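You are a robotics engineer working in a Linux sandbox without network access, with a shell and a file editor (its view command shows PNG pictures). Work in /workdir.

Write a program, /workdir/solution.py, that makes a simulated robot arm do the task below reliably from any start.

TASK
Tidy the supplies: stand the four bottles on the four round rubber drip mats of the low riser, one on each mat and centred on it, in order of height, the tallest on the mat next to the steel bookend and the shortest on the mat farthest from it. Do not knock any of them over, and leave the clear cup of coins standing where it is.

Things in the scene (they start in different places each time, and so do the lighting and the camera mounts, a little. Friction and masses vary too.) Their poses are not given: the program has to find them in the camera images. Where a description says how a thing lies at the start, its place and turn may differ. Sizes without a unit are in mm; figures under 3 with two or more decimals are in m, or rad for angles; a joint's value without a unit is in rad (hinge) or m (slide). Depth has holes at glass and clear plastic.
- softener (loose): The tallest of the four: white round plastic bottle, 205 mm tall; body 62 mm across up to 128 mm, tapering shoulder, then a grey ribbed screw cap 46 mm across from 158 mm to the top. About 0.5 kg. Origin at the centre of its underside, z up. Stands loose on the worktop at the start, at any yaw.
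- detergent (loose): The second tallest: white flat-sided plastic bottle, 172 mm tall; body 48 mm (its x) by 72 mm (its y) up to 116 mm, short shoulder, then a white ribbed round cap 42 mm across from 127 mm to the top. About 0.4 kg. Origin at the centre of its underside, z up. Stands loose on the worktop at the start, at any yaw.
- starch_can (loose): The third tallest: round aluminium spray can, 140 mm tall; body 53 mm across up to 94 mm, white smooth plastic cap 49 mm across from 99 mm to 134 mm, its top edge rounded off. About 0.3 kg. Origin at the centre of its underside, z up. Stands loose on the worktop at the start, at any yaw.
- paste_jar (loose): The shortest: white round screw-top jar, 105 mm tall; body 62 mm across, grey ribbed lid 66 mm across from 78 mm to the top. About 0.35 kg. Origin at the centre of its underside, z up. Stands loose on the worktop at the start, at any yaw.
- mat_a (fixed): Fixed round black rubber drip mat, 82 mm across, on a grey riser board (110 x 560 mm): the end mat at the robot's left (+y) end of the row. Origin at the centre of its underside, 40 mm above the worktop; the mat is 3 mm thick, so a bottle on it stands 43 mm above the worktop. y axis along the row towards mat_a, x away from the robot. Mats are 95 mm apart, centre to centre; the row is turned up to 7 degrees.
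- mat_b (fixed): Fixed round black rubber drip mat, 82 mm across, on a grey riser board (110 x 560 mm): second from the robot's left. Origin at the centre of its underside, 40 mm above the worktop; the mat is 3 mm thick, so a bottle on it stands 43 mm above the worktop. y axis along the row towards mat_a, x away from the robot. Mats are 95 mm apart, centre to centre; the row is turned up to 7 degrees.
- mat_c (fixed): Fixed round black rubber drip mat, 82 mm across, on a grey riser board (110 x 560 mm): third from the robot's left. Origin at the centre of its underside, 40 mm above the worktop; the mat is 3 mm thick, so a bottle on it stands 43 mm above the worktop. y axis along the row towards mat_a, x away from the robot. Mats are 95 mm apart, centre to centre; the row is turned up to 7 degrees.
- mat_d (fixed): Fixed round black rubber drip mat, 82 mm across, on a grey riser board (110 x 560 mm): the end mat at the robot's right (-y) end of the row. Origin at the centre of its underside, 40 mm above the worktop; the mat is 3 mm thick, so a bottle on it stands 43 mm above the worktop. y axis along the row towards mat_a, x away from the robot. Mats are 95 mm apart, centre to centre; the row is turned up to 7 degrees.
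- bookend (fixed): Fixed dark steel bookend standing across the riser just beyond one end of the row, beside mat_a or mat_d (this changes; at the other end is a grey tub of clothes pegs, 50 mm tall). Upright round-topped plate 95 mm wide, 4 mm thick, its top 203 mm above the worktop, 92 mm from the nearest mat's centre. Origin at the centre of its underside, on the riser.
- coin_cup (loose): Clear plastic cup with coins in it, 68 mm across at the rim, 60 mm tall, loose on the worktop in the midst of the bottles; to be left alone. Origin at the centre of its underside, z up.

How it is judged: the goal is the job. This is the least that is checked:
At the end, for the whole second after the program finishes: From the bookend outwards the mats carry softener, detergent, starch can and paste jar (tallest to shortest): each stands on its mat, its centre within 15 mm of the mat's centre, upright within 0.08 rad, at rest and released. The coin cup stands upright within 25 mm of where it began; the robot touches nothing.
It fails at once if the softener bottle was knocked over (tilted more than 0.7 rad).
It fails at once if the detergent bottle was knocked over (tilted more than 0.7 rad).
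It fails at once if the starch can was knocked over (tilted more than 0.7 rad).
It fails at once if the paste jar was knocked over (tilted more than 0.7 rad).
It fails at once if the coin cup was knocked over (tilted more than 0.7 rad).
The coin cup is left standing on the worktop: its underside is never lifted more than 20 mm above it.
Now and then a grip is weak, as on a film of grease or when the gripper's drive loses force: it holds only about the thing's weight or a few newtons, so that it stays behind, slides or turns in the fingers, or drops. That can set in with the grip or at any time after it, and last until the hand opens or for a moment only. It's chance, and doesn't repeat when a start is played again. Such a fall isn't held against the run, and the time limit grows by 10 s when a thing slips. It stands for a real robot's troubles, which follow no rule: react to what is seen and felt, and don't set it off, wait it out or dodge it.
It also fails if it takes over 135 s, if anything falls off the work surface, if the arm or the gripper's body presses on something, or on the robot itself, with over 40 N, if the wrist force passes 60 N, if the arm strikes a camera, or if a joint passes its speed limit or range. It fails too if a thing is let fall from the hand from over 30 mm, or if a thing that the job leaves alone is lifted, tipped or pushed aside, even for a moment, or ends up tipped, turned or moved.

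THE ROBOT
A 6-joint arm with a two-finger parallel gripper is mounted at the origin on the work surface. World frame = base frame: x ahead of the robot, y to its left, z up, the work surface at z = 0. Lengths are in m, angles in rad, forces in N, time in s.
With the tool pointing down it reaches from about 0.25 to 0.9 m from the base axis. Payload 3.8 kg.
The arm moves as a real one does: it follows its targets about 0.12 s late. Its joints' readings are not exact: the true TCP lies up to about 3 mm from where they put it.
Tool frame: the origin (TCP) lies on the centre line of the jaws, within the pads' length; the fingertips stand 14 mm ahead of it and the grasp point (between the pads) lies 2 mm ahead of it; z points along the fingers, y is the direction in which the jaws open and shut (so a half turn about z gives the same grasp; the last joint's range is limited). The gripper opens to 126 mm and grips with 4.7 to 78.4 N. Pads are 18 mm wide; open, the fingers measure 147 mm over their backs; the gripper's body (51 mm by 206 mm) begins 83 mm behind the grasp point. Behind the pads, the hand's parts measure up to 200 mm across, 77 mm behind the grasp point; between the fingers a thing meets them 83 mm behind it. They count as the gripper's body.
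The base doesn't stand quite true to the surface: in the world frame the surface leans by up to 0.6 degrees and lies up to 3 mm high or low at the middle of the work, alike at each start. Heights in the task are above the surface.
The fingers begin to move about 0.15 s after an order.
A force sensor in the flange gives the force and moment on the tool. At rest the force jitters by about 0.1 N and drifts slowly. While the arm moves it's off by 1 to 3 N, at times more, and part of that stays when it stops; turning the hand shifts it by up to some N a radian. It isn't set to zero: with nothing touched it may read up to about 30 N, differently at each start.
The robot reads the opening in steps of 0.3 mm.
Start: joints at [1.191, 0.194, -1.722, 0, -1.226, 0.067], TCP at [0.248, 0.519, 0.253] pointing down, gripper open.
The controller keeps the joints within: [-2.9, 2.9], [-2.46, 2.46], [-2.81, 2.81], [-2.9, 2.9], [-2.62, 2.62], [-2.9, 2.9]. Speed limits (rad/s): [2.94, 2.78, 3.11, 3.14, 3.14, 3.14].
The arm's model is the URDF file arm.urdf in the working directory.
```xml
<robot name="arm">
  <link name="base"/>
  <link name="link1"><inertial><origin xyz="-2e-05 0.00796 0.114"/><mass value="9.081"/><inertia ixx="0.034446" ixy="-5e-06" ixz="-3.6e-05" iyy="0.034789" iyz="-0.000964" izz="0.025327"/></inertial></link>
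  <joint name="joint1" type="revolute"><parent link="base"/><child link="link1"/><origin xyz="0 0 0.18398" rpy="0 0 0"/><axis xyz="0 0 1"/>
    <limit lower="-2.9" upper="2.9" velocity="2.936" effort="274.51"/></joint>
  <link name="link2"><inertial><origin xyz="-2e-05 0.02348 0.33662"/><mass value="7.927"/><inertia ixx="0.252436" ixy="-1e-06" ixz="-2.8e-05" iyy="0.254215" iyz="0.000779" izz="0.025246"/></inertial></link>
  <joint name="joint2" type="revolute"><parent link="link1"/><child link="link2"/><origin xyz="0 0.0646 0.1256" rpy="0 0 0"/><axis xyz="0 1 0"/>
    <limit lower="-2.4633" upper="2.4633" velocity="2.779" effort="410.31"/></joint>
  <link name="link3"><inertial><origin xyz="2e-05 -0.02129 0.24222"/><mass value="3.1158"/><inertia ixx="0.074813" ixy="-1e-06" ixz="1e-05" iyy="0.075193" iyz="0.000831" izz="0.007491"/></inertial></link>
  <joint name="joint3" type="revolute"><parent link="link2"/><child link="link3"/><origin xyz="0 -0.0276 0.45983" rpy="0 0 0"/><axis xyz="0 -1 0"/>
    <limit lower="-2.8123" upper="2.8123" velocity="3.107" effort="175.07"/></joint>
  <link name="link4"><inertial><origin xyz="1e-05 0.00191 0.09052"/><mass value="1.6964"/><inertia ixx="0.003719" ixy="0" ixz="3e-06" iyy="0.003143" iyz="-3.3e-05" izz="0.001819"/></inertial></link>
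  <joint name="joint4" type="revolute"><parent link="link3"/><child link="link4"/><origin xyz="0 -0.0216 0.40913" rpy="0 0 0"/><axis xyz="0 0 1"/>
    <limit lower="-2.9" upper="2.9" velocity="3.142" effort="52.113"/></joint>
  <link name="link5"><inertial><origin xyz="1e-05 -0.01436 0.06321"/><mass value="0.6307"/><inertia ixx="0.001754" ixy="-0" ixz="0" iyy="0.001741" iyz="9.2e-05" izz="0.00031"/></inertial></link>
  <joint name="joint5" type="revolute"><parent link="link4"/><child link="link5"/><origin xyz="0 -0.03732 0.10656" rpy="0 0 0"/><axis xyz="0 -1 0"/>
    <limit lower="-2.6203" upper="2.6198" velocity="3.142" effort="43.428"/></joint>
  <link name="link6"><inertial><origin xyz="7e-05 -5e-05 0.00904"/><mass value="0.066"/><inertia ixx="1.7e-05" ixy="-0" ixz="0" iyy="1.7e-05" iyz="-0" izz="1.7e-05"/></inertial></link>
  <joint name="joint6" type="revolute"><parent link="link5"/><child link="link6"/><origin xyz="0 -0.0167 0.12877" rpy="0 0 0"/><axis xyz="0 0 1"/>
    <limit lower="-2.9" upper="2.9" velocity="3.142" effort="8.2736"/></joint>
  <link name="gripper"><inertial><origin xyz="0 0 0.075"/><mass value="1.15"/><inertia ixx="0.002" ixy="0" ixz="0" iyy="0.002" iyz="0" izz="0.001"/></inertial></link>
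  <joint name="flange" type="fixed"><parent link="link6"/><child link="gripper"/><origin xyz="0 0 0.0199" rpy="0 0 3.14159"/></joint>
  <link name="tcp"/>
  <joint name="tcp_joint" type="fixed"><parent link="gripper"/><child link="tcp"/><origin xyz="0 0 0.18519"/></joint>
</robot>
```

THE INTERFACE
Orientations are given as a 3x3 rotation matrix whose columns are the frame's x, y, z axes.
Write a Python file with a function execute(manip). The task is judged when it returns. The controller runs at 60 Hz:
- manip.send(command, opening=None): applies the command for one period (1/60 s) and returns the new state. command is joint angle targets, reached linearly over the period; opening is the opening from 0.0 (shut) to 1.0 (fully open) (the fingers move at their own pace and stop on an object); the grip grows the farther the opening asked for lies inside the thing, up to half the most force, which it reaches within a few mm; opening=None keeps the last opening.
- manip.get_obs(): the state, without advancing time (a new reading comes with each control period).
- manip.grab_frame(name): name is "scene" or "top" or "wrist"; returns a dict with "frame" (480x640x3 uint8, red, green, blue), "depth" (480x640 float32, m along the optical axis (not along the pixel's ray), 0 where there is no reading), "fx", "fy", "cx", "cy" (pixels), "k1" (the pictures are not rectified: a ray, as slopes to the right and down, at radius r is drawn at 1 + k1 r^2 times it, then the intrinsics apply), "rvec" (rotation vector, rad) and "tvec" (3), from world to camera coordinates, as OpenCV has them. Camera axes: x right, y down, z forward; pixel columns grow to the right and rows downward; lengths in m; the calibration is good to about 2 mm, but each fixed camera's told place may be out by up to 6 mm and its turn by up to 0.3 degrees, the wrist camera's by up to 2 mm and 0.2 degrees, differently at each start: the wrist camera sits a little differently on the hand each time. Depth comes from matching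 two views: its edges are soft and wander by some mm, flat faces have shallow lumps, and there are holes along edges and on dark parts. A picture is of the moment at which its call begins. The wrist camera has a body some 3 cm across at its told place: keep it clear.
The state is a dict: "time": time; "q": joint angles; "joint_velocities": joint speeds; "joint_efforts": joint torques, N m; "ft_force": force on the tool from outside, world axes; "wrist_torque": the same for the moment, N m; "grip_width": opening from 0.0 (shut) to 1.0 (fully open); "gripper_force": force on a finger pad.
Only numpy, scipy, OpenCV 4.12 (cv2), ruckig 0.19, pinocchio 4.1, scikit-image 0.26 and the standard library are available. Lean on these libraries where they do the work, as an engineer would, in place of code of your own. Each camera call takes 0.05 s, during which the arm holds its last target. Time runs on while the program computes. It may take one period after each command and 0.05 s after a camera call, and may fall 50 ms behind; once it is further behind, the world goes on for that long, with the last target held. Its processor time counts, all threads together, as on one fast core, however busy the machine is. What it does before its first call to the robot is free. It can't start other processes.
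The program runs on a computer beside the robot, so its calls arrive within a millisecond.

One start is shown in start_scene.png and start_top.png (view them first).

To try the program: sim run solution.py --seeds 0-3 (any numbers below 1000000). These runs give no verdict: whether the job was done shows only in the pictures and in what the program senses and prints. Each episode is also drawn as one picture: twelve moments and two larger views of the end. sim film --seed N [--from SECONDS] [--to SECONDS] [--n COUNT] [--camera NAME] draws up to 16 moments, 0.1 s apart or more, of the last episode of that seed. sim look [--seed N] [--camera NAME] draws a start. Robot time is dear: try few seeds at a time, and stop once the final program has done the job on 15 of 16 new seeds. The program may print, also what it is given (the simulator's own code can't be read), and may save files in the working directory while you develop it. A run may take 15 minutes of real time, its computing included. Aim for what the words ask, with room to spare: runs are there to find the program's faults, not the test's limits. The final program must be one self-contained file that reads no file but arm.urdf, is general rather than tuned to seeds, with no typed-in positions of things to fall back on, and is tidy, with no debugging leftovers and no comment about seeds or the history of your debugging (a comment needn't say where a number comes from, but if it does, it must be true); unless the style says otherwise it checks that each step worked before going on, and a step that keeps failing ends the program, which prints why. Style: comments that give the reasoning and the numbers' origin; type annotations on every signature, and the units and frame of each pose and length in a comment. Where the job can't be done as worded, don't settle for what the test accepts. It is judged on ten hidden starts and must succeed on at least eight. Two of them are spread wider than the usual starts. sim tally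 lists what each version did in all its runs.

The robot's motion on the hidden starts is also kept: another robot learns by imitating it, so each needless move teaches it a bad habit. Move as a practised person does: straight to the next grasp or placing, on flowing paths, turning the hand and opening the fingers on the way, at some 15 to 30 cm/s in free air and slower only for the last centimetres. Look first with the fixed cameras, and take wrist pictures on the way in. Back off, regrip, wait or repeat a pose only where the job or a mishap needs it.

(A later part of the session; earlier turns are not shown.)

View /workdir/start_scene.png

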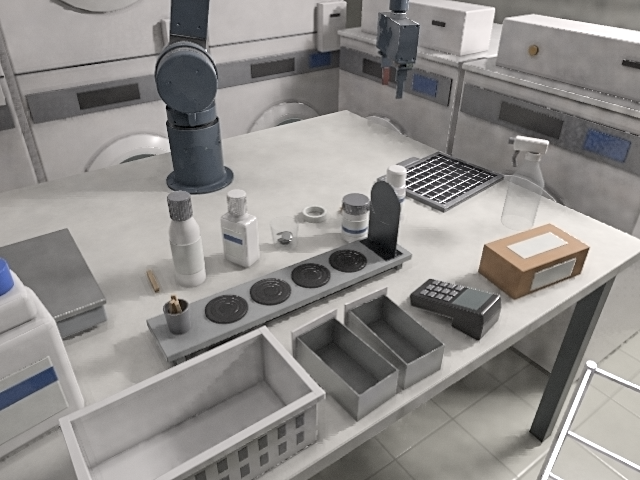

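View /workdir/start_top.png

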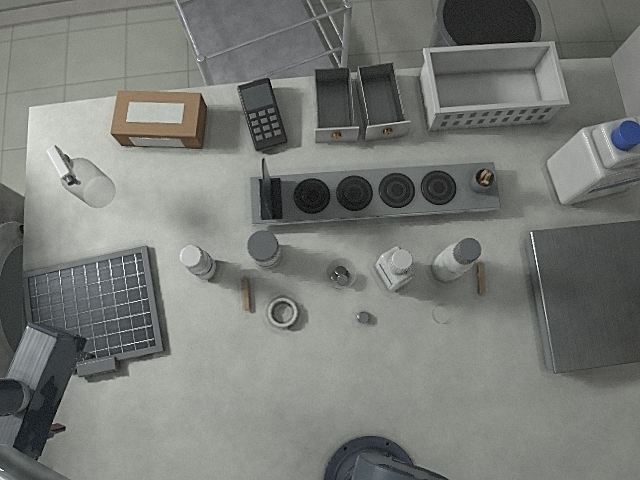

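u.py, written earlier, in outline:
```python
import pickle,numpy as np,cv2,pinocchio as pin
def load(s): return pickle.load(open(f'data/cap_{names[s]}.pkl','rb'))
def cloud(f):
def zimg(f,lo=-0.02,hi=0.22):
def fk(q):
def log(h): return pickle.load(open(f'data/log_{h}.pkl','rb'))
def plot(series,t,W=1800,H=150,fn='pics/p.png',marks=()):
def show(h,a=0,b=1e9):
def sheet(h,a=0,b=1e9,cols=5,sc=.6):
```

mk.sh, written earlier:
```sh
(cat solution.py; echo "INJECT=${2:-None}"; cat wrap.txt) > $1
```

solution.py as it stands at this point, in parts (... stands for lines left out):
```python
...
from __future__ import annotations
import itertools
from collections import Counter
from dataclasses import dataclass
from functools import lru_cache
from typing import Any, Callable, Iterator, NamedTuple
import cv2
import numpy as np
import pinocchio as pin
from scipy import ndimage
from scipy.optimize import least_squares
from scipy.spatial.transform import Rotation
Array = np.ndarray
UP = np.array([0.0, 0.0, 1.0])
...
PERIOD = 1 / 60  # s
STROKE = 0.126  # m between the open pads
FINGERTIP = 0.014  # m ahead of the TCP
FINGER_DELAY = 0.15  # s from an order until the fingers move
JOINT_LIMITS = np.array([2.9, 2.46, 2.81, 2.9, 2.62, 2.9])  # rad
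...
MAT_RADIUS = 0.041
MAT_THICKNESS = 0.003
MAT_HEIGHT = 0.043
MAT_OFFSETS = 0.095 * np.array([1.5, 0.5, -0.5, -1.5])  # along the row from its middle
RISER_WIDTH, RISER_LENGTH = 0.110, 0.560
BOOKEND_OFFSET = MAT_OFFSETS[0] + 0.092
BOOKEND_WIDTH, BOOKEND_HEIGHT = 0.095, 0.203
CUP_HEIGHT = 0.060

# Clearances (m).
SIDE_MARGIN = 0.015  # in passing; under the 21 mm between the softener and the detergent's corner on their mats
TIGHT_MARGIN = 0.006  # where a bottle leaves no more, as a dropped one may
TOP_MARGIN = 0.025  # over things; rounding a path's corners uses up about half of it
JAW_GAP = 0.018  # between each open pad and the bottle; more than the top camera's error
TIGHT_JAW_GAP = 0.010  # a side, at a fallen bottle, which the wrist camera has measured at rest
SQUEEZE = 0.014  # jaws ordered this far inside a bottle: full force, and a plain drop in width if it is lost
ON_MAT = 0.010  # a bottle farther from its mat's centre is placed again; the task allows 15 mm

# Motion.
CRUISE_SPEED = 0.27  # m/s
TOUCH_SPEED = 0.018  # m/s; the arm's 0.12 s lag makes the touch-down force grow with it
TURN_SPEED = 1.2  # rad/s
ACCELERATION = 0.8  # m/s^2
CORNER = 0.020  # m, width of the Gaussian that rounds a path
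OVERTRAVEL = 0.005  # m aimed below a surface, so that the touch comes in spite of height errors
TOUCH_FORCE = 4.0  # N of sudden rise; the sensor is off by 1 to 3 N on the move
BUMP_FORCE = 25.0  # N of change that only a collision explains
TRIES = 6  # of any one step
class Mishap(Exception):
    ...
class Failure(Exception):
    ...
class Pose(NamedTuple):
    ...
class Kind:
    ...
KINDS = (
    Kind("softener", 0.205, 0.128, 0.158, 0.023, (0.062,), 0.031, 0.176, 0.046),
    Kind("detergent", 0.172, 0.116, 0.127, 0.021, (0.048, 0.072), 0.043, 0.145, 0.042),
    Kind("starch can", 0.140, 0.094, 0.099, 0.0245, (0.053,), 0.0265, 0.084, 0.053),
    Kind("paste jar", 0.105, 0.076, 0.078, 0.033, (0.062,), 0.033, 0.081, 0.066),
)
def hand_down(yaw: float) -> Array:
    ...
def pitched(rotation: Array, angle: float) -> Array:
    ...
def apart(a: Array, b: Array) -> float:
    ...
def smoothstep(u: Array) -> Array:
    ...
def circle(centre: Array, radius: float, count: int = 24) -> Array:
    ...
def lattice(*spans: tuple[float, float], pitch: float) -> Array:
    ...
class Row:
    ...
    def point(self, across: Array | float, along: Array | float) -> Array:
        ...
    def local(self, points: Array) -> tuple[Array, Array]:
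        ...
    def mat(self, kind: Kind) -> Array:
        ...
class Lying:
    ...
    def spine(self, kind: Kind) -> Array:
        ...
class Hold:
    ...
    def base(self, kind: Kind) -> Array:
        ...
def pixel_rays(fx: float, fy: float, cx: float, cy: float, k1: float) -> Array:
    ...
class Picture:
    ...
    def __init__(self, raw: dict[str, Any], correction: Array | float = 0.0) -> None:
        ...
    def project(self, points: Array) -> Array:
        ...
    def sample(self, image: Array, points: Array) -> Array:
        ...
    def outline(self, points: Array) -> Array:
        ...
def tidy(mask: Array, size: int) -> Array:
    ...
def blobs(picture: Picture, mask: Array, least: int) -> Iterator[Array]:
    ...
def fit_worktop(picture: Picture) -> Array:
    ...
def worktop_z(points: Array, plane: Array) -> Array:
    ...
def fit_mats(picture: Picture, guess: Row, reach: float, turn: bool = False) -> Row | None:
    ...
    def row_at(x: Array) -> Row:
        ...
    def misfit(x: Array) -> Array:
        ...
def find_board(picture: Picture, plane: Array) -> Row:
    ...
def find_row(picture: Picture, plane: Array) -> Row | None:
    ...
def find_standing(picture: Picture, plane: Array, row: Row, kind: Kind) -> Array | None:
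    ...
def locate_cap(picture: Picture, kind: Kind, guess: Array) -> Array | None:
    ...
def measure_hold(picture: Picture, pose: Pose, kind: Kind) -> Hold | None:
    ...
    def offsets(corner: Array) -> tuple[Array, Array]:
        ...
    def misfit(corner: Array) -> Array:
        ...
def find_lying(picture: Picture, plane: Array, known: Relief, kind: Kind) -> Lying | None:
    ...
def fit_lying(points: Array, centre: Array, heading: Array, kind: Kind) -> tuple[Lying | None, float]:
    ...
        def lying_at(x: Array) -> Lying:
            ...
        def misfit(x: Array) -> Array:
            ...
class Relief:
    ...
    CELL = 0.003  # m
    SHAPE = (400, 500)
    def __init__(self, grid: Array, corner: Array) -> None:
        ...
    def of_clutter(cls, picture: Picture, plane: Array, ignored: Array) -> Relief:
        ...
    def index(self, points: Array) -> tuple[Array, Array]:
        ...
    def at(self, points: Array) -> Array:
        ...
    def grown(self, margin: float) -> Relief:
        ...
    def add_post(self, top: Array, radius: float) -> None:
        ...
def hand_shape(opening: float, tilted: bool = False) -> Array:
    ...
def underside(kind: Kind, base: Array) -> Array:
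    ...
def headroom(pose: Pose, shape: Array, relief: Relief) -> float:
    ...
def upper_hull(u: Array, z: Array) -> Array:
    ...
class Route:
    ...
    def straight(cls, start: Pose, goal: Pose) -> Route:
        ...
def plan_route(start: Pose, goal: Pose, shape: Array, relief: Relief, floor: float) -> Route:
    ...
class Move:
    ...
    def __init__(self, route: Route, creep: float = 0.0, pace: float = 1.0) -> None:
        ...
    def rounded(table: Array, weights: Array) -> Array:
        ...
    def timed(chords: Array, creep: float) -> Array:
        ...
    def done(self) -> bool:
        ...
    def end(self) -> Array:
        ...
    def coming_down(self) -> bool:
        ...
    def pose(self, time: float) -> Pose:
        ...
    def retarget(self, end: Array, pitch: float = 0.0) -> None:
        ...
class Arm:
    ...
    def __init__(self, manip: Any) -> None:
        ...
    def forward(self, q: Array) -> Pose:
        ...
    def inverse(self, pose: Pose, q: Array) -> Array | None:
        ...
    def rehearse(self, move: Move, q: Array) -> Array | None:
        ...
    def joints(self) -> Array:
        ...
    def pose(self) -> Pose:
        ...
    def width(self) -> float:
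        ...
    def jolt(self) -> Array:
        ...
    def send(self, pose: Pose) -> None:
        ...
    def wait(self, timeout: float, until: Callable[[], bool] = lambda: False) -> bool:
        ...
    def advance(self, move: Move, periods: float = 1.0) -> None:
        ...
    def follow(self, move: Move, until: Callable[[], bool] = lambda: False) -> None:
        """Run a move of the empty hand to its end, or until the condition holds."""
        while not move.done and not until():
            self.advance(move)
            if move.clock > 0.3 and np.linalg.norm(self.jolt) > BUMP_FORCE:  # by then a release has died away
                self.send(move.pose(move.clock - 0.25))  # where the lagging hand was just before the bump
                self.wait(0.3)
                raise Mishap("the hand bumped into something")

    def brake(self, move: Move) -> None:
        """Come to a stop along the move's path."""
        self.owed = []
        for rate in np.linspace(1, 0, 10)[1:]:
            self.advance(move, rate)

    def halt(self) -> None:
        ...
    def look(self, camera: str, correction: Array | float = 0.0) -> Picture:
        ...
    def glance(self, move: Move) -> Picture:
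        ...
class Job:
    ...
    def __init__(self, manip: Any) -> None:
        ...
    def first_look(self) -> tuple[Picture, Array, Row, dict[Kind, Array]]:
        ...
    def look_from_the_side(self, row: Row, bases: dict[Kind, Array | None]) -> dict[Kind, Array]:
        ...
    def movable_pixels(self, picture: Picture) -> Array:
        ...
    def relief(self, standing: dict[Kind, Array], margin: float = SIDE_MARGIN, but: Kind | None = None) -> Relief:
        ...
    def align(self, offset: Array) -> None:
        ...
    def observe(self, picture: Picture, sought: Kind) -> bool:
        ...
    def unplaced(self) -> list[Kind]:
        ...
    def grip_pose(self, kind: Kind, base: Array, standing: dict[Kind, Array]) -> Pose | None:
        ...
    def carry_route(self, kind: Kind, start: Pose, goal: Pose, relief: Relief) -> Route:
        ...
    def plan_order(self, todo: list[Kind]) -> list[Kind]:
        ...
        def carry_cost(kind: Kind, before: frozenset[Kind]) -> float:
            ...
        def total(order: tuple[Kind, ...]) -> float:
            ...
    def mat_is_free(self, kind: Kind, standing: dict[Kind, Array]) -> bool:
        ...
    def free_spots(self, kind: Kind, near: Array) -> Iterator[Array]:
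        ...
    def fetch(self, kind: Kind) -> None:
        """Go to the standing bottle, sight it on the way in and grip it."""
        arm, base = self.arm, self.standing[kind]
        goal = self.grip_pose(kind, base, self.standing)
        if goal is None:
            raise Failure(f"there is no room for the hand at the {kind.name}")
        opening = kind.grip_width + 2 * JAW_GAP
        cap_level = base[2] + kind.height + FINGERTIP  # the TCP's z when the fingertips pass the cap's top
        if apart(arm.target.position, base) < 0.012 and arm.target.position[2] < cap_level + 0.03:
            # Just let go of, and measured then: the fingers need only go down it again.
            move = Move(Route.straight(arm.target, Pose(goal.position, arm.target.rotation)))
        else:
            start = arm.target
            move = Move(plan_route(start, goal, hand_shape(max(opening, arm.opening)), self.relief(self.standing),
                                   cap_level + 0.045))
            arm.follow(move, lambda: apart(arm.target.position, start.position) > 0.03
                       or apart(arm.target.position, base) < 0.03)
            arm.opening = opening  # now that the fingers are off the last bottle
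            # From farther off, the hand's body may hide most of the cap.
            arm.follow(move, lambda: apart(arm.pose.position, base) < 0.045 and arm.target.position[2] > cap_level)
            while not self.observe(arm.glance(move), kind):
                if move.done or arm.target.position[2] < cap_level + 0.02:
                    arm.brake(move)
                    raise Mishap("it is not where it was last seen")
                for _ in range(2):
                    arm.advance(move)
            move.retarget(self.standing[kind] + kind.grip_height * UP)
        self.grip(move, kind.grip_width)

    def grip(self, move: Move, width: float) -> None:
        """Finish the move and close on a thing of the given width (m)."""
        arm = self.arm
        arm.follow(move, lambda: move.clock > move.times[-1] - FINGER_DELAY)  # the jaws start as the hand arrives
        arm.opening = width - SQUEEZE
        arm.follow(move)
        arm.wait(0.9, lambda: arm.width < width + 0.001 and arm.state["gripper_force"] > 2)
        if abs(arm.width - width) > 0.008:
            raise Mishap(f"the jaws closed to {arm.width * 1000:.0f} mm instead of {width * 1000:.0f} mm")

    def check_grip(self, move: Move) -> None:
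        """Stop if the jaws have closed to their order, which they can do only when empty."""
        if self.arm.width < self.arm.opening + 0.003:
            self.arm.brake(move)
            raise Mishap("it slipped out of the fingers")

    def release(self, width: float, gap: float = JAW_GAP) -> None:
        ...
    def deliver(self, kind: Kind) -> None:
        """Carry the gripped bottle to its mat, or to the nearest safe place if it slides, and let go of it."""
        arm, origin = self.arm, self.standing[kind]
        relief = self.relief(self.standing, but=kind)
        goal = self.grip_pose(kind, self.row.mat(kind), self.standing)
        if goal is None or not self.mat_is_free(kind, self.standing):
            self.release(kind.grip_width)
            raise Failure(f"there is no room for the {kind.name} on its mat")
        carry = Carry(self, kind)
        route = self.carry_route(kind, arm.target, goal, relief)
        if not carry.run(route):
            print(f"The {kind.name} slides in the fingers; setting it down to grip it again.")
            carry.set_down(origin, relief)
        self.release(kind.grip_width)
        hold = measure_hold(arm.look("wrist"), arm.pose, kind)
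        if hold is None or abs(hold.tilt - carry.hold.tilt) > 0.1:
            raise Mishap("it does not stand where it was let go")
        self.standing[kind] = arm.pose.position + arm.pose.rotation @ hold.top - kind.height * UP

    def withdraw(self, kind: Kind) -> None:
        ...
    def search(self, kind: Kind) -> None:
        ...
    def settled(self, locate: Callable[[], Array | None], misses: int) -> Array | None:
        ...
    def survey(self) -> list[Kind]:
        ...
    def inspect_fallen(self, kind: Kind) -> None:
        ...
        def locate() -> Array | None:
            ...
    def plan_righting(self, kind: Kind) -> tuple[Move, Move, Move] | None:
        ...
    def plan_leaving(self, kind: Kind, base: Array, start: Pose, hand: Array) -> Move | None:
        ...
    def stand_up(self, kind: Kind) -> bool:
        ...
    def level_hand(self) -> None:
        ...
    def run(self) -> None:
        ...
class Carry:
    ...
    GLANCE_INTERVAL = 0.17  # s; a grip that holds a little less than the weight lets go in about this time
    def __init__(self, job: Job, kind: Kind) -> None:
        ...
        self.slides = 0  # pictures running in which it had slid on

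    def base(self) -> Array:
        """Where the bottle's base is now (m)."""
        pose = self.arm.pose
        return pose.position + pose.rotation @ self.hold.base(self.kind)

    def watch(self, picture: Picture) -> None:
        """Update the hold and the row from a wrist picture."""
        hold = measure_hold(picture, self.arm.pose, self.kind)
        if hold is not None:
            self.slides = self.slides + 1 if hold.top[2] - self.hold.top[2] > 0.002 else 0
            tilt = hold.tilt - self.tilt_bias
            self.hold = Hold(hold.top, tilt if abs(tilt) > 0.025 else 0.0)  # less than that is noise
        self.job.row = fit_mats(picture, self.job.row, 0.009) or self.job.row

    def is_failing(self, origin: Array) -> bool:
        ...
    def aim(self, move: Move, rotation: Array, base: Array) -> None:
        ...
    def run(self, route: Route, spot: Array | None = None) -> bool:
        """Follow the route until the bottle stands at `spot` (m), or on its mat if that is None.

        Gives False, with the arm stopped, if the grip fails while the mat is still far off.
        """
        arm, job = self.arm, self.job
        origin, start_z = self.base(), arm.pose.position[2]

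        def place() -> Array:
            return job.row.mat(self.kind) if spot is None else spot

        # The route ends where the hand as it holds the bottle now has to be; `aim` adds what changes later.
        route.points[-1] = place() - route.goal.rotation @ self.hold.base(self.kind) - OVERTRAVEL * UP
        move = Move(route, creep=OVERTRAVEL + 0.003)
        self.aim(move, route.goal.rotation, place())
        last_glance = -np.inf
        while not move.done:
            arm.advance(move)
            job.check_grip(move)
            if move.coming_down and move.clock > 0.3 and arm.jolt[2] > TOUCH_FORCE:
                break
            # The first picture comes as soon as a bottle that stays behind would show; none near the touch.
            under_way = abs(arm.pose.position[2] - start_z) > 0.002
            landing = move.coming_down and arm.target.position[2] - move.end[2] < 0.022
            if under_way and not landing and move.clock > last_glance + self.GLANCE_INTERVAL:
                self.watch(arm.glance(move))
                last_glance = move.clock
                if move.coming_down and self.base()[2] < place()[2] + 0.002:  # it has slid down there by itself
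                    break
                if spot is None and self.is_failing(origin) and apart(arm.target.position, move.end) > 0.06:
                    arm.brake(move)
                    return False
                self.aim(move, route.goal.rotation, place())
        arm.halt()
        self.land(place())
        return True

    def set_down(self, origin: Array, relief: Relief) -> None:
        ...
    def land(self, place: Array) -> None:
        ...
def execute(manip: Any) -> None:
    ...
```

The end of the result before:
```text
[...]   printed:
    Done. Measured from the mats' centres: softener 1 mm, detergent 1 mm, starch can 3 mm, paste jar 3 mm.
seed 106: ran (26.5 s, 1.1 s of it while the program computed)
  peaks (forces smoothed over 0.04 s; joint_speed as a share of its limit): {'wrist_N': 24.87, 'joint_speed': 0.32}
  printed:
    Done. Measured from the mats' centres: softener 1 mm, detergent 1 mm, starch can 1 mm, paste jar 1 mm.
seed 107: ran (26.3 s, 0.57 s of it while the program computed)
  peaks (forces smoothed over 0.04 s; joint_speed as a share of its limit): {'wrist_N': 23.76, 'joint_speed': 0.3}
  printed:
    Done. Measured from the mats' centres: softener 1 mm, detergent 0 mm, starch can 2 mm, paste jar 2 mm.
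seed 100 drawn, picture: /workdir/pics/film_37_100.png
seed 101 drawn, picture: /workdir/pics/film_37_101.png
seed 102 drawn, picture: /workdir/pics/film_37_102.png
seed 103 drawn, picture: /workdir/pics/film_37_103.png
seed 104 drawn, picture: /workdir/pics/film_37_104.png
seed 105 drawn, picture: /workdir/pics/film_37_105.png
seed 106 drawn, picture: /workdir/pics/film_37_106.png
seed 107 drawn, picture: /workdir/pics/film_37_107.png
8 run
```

```bash
cd /workdir; sim film --seed 102 --from 20.5 --to 22.06 --n 16 --camera scene;  sim film --seed 102 --from 20.5 --to 22.06 --n 16 --camera wrist; ls -t pics | head -2
```

```text
picture: /workdir/pics/part_1_102.png
picture: /workdir/pics/part_2_102.png
part_2_102.png
part_1_102.png
```

View /workdir/pics/part_1_102.png

View /workdir/pics/part_2_102.png

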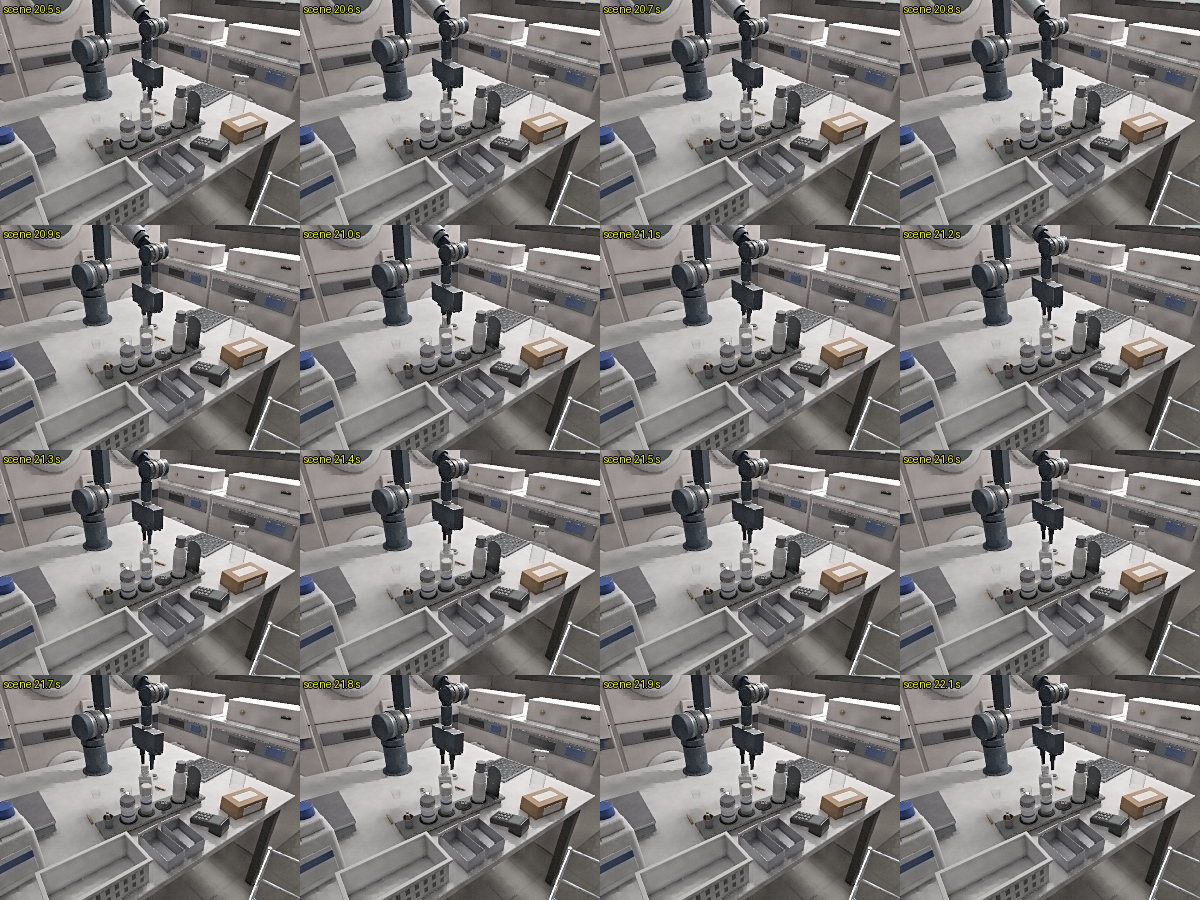

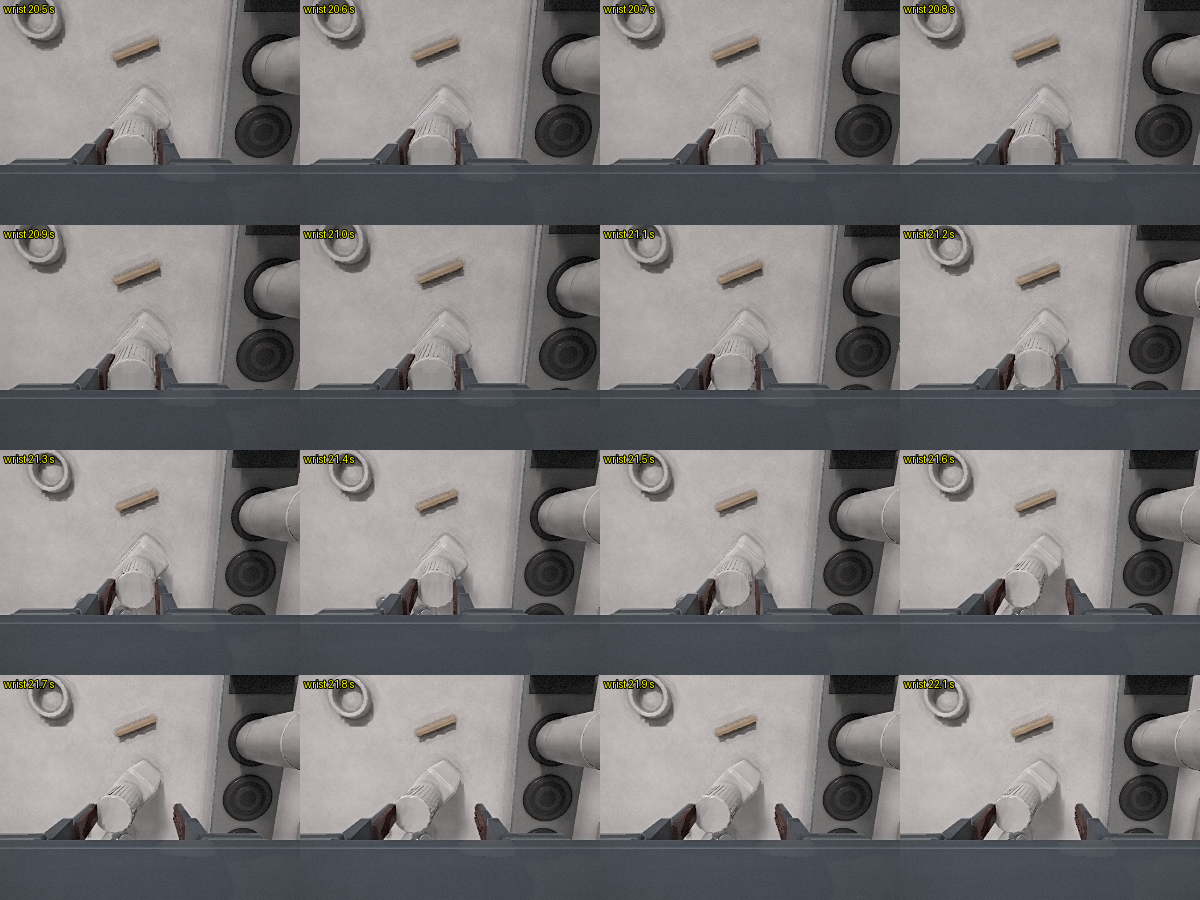

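```bash
cd /workdir; sim film --seed 102 --from 21.2 --to 21.7 --n 6 --camera wrist; sim film --seed 102 --from 21.0 --to 22.0 --n 4 --camera scene; python3 -c "
import cv2
for n in (3,4): print(cv2.imread(f'pics/part_{n}_102.png').shape)"
```

View /workdir/pics/part_3_102.png

View /workdir/pics/film_37_102.png

```text
picture: /workdir/pics/part_3_102.png
picture: /workdir/pics/part_4_102.png
(600, 1200, 3)
(900, 1200, 3)
```

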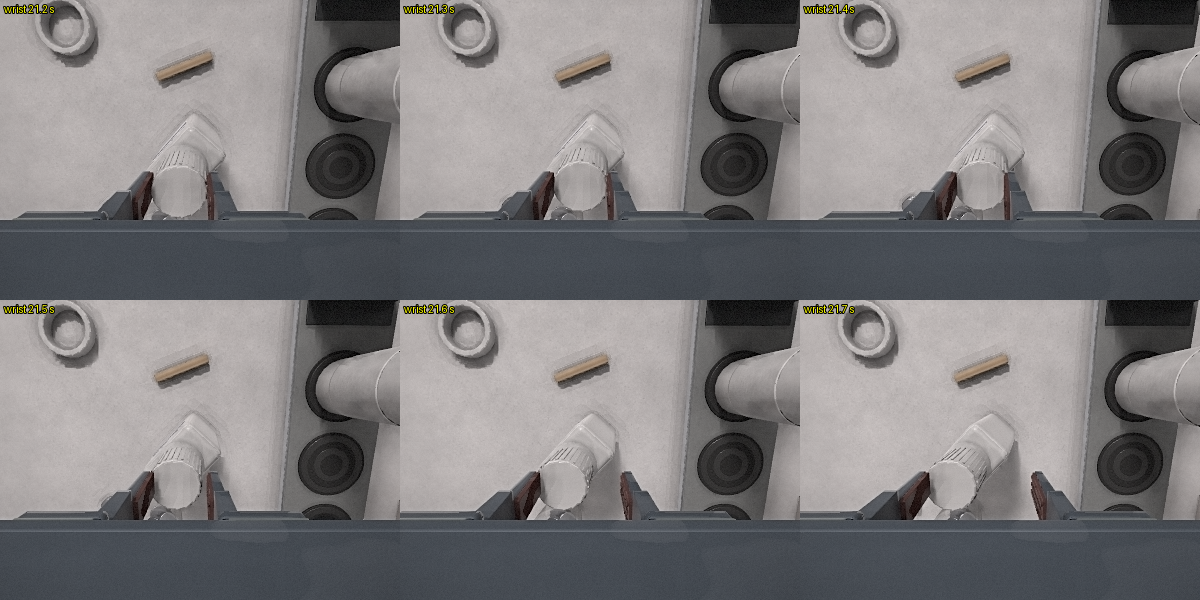

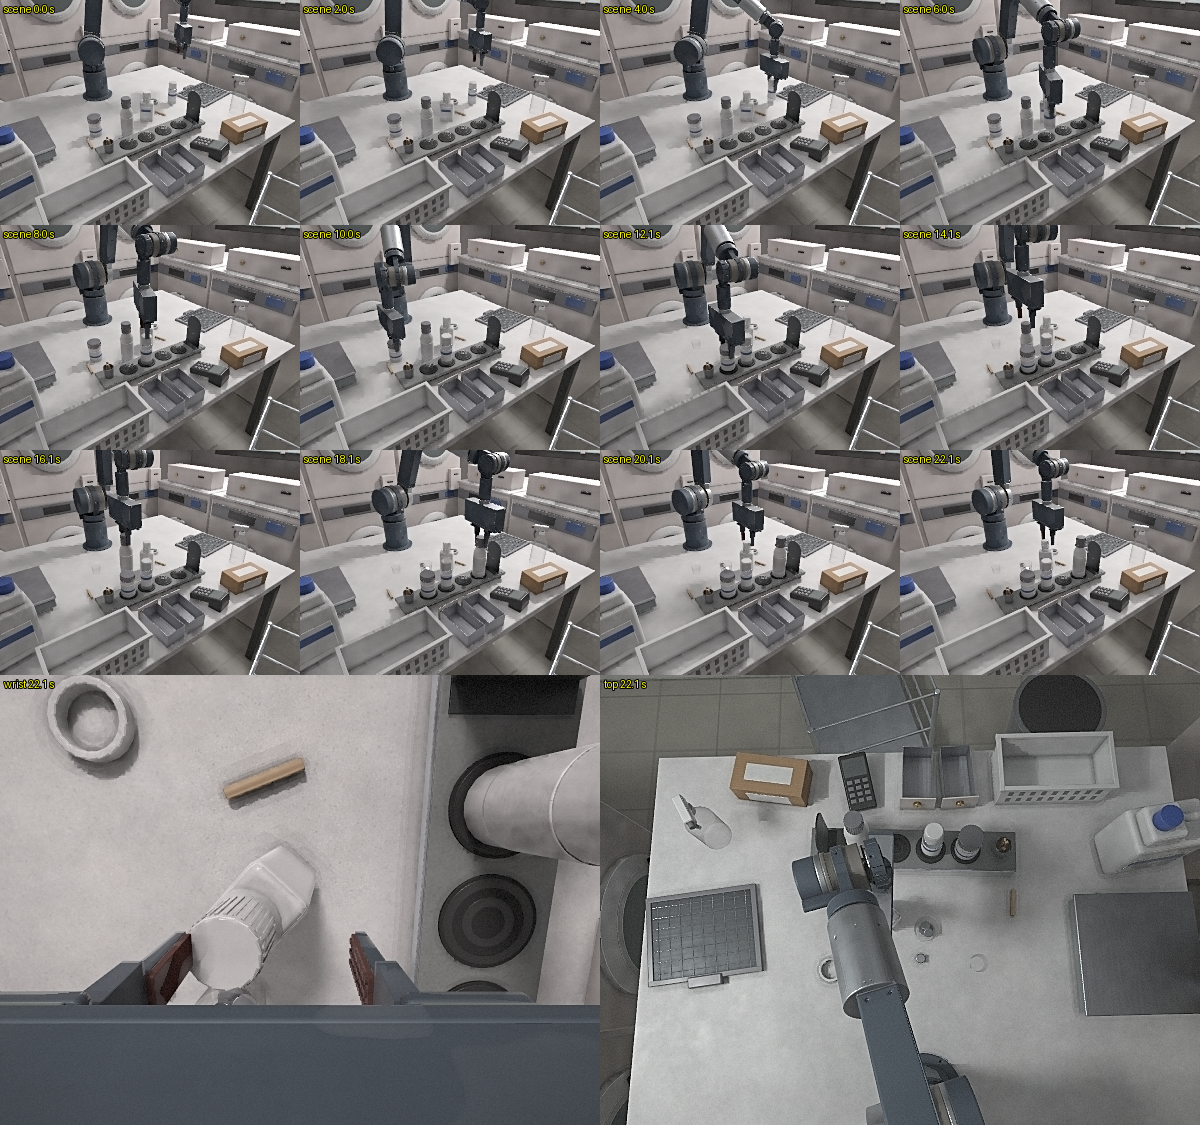

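```bash
cd /workdir; (cat solution.py; cat <<'E'

def execute(manip):
    j=Job(manip);k=KINDS[1];j.fetch(k);a=j.arm;a.wait(0.2);w=a.width
    for d in (6,5,4,3,2.5,2,1.5,1,0.5,0,-.5):
        a.opening=w-d/1000;a.wait(0.3);print(d,round(a.state['gripper_force'],1),round(a.width*1000,2))
E
) > forcetest.py; sim run forcetest.py --seeds 1
```

```text
seed 1: ran (7.49 s, 0.17 s of it while the program computed)
  peaks (forces smoothed over 0.04 s; joint_speed as a share of its limit): {'wrist_N': 14.07, 'joint_speed': 0.34}
  printed:
    6 39.1 39.31
    5 39.1 39.31
    4 39.1 39.31
    3 39.1 39.31
    2.5 39.1 39.31
    2 39.1 39.31
    1.5 39.1 39.31
    1 39.1 39.31
    0.5 27.9 39.31
    0 14.3 39.64
    -0.5 2.6 39.97
seed 1 drawn, picture: /workdir/pics/film_38_1.png
1 run
```

```bash
cd /workdir; cat > ed10.py <<'E'
s=open('solution.py').read()
def rep(a,b):
    global s
    assert s.count(a)==1,a
    s=s.replace(a,b)
rep('''SQUEEZE = 0.014  # jaws ordered this far inside a bottle: full force, and a plain drop in width if it is lost
''','''BITE = 0.008  # jaws ordered this far inside a bottle's nominal width to close; ribbed caps measure 3 mm under it
SQUEEZE = 0.0008  # and this far inside its measured width to carry; the pad force was measured full at 1 mm
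''')
rep('''        arm.opening = width - SQUEEZE
        arm.follow(move)
        arm.wait(0.9, lambda: arm.width < width + 0.001 and arm.state["gripper_force"] > 2)
        if abs(arm.width - width) > 0.008:
''','''        arm.opening = width - BITE
        arm.follow(move)
        closed = arm.wait(0.9, lambda: arm.width < width + 0.001 and arm.state["gripper_force"] > 2)
        if not closed or arm.width < width - 0.006:
''')
rep('''        """Stop if the jaws have closed to their order, which they can do only when empty."""
        if self.arm.width < self.arm.opening + 0.003:
            self.arm.brake(move)
''','''        """Stop if the jaws have closed to their order with nothing pressing on the pads."""
        arm = self.arm
        if arm.width < arm.opening + 0.0004 and not arm.touching:
            arm.brake(move)
''')
rep('''    @property
    def jolt(''','''    @property
    def touching(self) -> bool:
        return self.state["gripper_force"] > 0.5

    @property
    def jolt(''')
rep('np.linspace(1, 0, 10)[1:]:\n            self.advance(move, rate)','(0.8, 0.6, 0.4, 0.2, 0.0, 0.0):\n            self.advance(move, rate)')
rep('"""Come to a stop along the move\'s path."""','"""Come to a quick stop along the move\'s path; the arm\'s lag softens it."""')
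rep('''    def watch(self, picture''','''    def advance(self, move: Move) -> None:
        """One period of the move, the jaws ordered only just inside the bottle.

        Jaws ordered farther in snap shut on the rim of a cap that slides out, and flick the bottle over. The can
        is held by its body, so its order allows for catching the narrower cap.
        """
        arm = self.arm
        if arm.touching:
            arm.opening = min(arm.width, 2 * self.kind.cap_radius - 0.001) - SQUEEZE
        arm.advance(move)
        self.job.check_grip(move)

    def watch(self, picture''')
rep('''            arm.advance(move)
            job.check_grip(move)
''','''            self.advance(move)
''')
rep('''                arm.advance(move)
                self.job.check_grip(move)
            arm.halt()''','''                self.advance(move)
            arm.halt()''')
rep('''        self.release(kind.grip_width)
        hold = measure_hold(arm.look("wrist"), arm.pose, kind)
        if hold is None or abs(hold.tilt - carry.hold.tilt) > 0.1:
            raise Mishap("it does not stand where it was let go")
        self.standing[kind] = arm.pose.position + arm.pose.rotation @ hold.top - kind.height * UP
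''','''        self.standing[kind] = carry.base()
        self.release(kind.grip_width)
        self.confirm_standing(kind)

    def confirm_standing(self, kind: Kind) -> None:
        """See that the cap between the open fingers is still over where the base was put, so the bottle is upright."""
        base = locate_cap(self.arm.look("wrist"), kind, self.standing[kind])
        if base is None or np.linalg.norm(base - self.standing[kind]) > 0.008:
            raise Mishap("it does not stand where it was let go")
        self.standing[kind] = base
''')
rep('''            # Just let go of, and measured then: the fingers need only go down it again.
            move = Move(Route.straight(arm.target, Pose(goal.position, arm.target.rotation)))
''','''            # Just let go of: the fingers need only go down it again, unless it has come to lean on one of them.
            arm.wait(0.3, lambda: arm.width > opening - 0.003)
            self.confirm_standing(kind)
            move = Move(Route.straight(arm.target, Pose(self.standing[kind] + kind.grip_height * UP,
                                                        arm.target.rotation)))
''')
open('solution.py','w').write(s)
E
python3 ed10.py; awk 'length>120{print FILENAME": "FNR}' solution.py; cat > t5.py <<'E'
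from u import *
import solution as S
for h in 'd85bc3 27e137 357b30 94a5c0 09a3b7 e3a5ec'.split():
  rows,pics=log(h);prev=None
  for n,o,f in pics:
    if prev is not None and prev['gripper_force']>5 and o['gripper_force']<1 and o['grip_width']>prev['grip_width']+.07:
      k=S.KINDS[int(np.argmin([abs(k.grip_width-.002-prev['grip_width']*.126) for k in S.KINDS]))];T=fk(o['q']);p=S.Picture(f);H=S.measure_hold(p,S.Pose(T[:3,3],T[:3,:3]),k)
      if H:
        b=T[:3,3]+T[:3,:3]@H.top-k.height*S.UP;r=S.locate_cap(p,k,b);print(h,k.name,round(o['grip_width']*126),None if r is None else ((r-b)*1000).round(1))
    prev=o
E
python3 t5.py
```

```text
d85bc3 softener 61 [-0.1  0.9 -0.1]
d85bc3 starch can 66 [-0.2  1.  -0.3]
d85bc3 detergent 57 [-0.8  1.  -0.1]
d85bc3 paste jar 81 [-0.5  0.9 -0.1]
27e137 paste jar 80 [ 0.1  0.8 -0.1]
27e137 starch can 66 [-0.7  1.  -0.4]
27e137 detergent 57 [-0.7  1.1 -0.2]
27e137 softener 61 [-1.2  1.2 -0.2]
357b30 paste jar 80 [ 0.4  0.9 -0.1]
357b30 softener 61 [-0.6  1.  -0.1]
357b30 starch can 66 [-0.3  0.9 -0.4]
357b30 detergent 57 [-0.3  1.1 -0.1]
94a5c0 detergent 57 [-0.6  0.9 -0.1]
94a5c0 paste jar 81 [ 0.6  0.7 -0.1]
94a5c0 starch can 66 [ 0.4  1.  -0.3]
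94a5c0 softener 61 [-1.8  0.9 -0.1]
09a3b7 paste jar 80 [-0.3  0.9 -0.1]
09a3b7 detergent 57 [-0.9  1.2 -0.1]
09a3b7 softener 61 [-1.7  1.2 -0.1]
e3a5ec softener 61 [-0.6  0.8 -0.1]
e3a5ec detergent 57 [-0.6  0.8 -0.1]
e3a5ec paste jar 81 [-0.6  0.9 -0.1]
```

```bash
cd /workdir; python3 - <<'E'
s=open('solution.py').read()
a='''        base = locate_cap(self.arm.look("wrist"), kind, self.standing[kind])
        if base is None or np.linalg.norm(base - self.standing[kind]) > 0.008:
'''
assert a in s
s=s.replace(a,'''        put = self.standing[kind]
        base = locate_cap(self.arm.look("wrist"), kind, put)
        if base is None or apart(base, put) > 0.008 or abs(base[2] - put[2]) > 0.012:
''')
s=s.replace('''    def touching(self) -> bool:
''','''    def touching(self) -> bool:
        """Whether anything presses on the pads."""
''')
open('solution.py','w').write(s)
E
rm data/log_*; sh mk.sh dev.py; sim run dev.py --seeds 108-113 | tee out.txt; cat > a7.py <<'E'
from u import *
import solution as S,re
for h in re.findall(r'log (\w+)',open('out.txt').read()):
  rows,pics=log(h);print(h,end=' ');last=None
  for n,o,f in pics:
    if o['gripper_force']>1:
      k=S.KINDS[int(np.argmin([abs(k.grip_width-.002-o['grip_width']*.126) for k in S.KINDS]))];T=fk(o['q']);H=S.measure_hold(S.Picture(f),S.Pose(T[:3,3],T[:3,:3]),k)
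      if k!=last: print('\n  ',k.name[:5],end=' ');last=k
      print('None' if H is None else '%.0f/%.2f/%.0fN'%(H.top[2]*1e3,H.tilt,o['gripper_force']),end=' ')
  print()
E
python3 a7.py
```

```text
seed 108: ran (26.38 s, 0.55 s of it while the program computed)
  peaks (forces smoothed over 0.04 s; joint_speed as a share of its limit): {'wrist_N': 26.71, 'joint_speed': 0.31}
  printed:
    Done. Measured from the mats' centres: softener 0 mm, detergent 2 mm, starch can 1 mm, paste jar 2 mm.
    log 841291 gaps []
seed 109: ran (26.4 s, 0.47 s of it while the program computed)
  peaks (forces smoothed over 0.04 s; joint_speed as a share of its limit): {'wrist_N': 23.42, 'joint_speed': 0.28}
  printed:
    Done. Measured from the mats' centres: softener 1 mm, detergent 1 mm, starch can 2 mm, paste jar 1 mm.
    log 072346 gaps []
seed 110: ran (27.32 s, 0.52 s of it while the program computed)
  peaks (forces smoothed over 0.04 s; joint_speed as a share of its limit): {'wrist_N': 25.86, 'joint_speed': 0.3}
  printed:
    Done. Measured from the mats' centres: softener 1 mm, detergent 2 mm, starch can 1 mm, paste jar 2 mm.
    log 8ff02f gaps []
seed 111: ran (27.29 s, 0.64 s of it while the program computed)
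  peaks (forces smoothed over 0.04 s; joint_speed as a share of its limit): {'wrist_N': 23.9, 'joint_speed': 0.31}
  printed:
    Done. Measured from the mats' centres: softener 2 mm, detergent 1 mm, starch can 1 mm, paste jar 2 mm.
    log 5ff207 gaps []
seed 112: ran (27.72 s, 1.18 s of it while the program computed)
  peaks (forces smoothed over 0.04 s; joint_speed as a share of its limit): {'wrist_N': 27.12, 'joint_speed': 0.27}
  printed:
    Done. Measured from the mats' centres: softener 2 mm, detergent 0 mm, starch can 4 mm, paste jar 2 mm.
    log 53d4f7 gaps []
seed 113: ran (25.65 s, 0.83 s of it while the program computed)
  peaks (forces smoothed over 0.04 s; joint_speed as a share of its limit): {'wrist_N': 22.77, 'joint_speed': 0.31}
  printed:
    Done. Measured from the mats' centres: softener 2 mm, detergent 1 mm, starch can 0 mm, paste jar 2 mm.
    log e60824 gaps []
seed 108 drawn, picture: /workdir/pics/film_44_108.png
seed 109 drawn, picture: /workdir/pics/film_44_109.png
seed 110 drawn, picture: /workdir/pics/film_44_110.png
seed 111 drawn, picture: /workdir/pics/film_44_111.png
seed 112 drawn, picture: /workdir/pics/film_44_112.png
seed 113 drawn, picture: /workdir/pics/film_44_113.png
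6 run
841291 
   softe -27/-0.00/39N -27/-0.01/39N -27/-0.01/39N -27/-0.00/39N -27/-0.01/39N -27/-0.01/39N -27/-0.01/39N -27/-0.01/39N -27/-0.01/39N 
   paste -22/-0.00/39N -21/-0.00/34N -22/-0.00/34N -22/-0.00/34N -22/-0.00/34N -22/-0.00/34N -22/-0.01/34N -21/-0.00/34N -21/-0.00/34N -21/-0.01/34N -21/-0.00/34N 
   starc -54/0.00/39N -54/0.00/39N -54/-0.00/39N -54/0.01/39N -54/0.00/39N -54/0.00/39N -54/0.01/39N -54/0.01/39N 
   deter -26/-0.00/39N -26/-0.01/36N -26/-0.01/36N -26/-0.01/36N -22/-0.02/35N -22/-0.02/34N -22/-0.02/36N -22/-0.02/36N -22/-0.02/36N -22/-0.02/36N 
072346 
   paste -22/-0.00/39N -22/-0.00/35N -22/-0.00/35N -22/-0.00/35N -22/-0.00/35N -22/-0.00/35N 
   starc -53/0.01/39N -53/0.01/39N -54/-0.00/39N -54/-0.00/39N -54/-0.00/39N -53/0.01/39N -53/0.01/39N -53/0.01/39N 
   softe -28/-0.00/39N -28/-0.00/39N -28/-0.00/39N -28/-0.00/39N -28/-0.00/39N -28/-0.00/39N 
   deter -26/-0.02/39N -26/-0.02/37N -26/-0.02/37N -26/-0.01/37N -26/-0.01/37N -26/-0.01/37N -26/-0.01/37N -26/-0.01/37N -26/-0.01/37N -26/-0.01/37N -26/-0.01/37N -26/-0.01/37N -26/-0.02/37N 
8ff02f 
   softe -28/-0.00/39N -28/-0.01/39N -28/-0.00/39N -28/-0.00/39N -28/-0.00/39N -28/-0.00/39N -28/-0.00/39N -28/-0.01/39N -28/-0.00/39N -28/-0.00/39N -28/-0.00/39N -28/-0.00/39N 
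   starc -54/0.00/39N -54/0.01/39N -54/-0.00/39N -54/0.00/39N -54/-0.00/39N -54/0.00/39N -54/0.00/39N -54/-0.01/39N 
   deter -25/-0.01/39N -25/-0.01/36N -25/-0.00/36N -25/-0.00/36N -25/-0.00/36N -25/-0.01/36N -25/-0.01/36N 
   paste -22/-0.00/39N -22/-0.00/35N -22/-0.01/35N -22/-0.01/35N -22/-0.00/35N -22/-0.00/35N -22/-0.00/35N -22/-0.00/35N -22/-0.00/35N -22/-0.00/35N -22/-0.01/35N -22/-0.00/35N -22/-0.00/35N -22/-0.00/35N 
5ff207 
   deter -26/-0.01/39N -26/-0.01/36N -26/-0.00/36N -26/-0.00/36N -26/-0.01/36N -26/-0.01/36N -26/-0.00/36N -26/-0.01/36N -26/-0.00/36N -26/-0.00/36N -26/-0.01/36N 
   starc -53/0.01/39N -53/0.00/39N -53/0.00/39N -53/0.01/39N -53/0.01/39N -53/0.00/39N -53/0.00/39N -53/0.00/39N 
   softe -27/-0.00/39N -27/-0.01/39N -27/-0.00/39N -27/-0.00/39N -27/-0.00/39N -27/-0.01/39N -27/-0.01/39N -27/-0.01/39N -27/-0.01/39N -27/-0.01/39N -27/-0.01/39N 
   paste -22/-0.01/39N -22/-0.00/35N -22/-0.00/35N -22/-0.00/35N -22/-0.00/35N -22/-0.00/35N -22/-0.00/35N -22/-0.00/35N -22/-0.00/35N -22/-0.00/35N -22/-0.00/35N -22/-0.00/35N 
53d4f7 
   paste -22/-0.00/39N -22/-0.00/35N -22/-0.00/35N -22/-0.00/35N -22/-0.00/35N -22/-0.00/35N -22/-0.00/35N -22/-0.00/35N -22/-0.00/35N -22/-0.00/35N -22/-0.00/35N -22/-0.01/35N 
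   deter -26/-0.01/39N -26/-0.00/36N -26/-0.01/36N -26/-0.01/36N -26/-0.01/36N -26/-0.01/36N -26/-0.01/36N -26/-0.01/36N -26/-0.01/36N -26/-0.00/36N -26/-0.01/36N 
   starc -53/0.00/39N -53/0.00/39N -49/-0.02/39N -49/-0.01/39N -49/-0.01/39N -49/-0.02/39N -49/-0.02/39N -49/-0.02/39N 
   softe -28/-0.01/39N -28/-0.00/39N -28/-0.00/39N -28/-0.00/39N -28/-0.00/39N -28/0.01/39N -28/-0.00/39N -28/-0.00/39N -28/-0.00/39N -28/0.00/39N 
e60824 
   deter -26/-0.01/39N -26/-0.01/36N -26/-0.01/36N -26/-0.01/36N -26/-0.01/36N -26/-0.01/36N -26/-0.00/36N -26/-0.01/36N -26/-0.01/36N -26/-0.01/36N 
   paste -21/-0.00/4N -22/-0.01/35N -22/-0.00/35N -22/-0.00/35N -22/-0.01/35N -22/-0.01/35N -22/-0.01/35N -22/-0.00/35N 
   starc -54/0.00/39N -54/0.00/39N -54/0.00/39N -54/-0.00/39N -54/-0.01/39N -54/0.00/39N -54/0.00/39N -54/0.00/39N 
   softe -27/-0.00/39N -27/-0.01/39N -27/-0.01/39N -27/-0.01/39N -27/-0.01/39N -27/-0.01/39N -27/-0.01/39N
```

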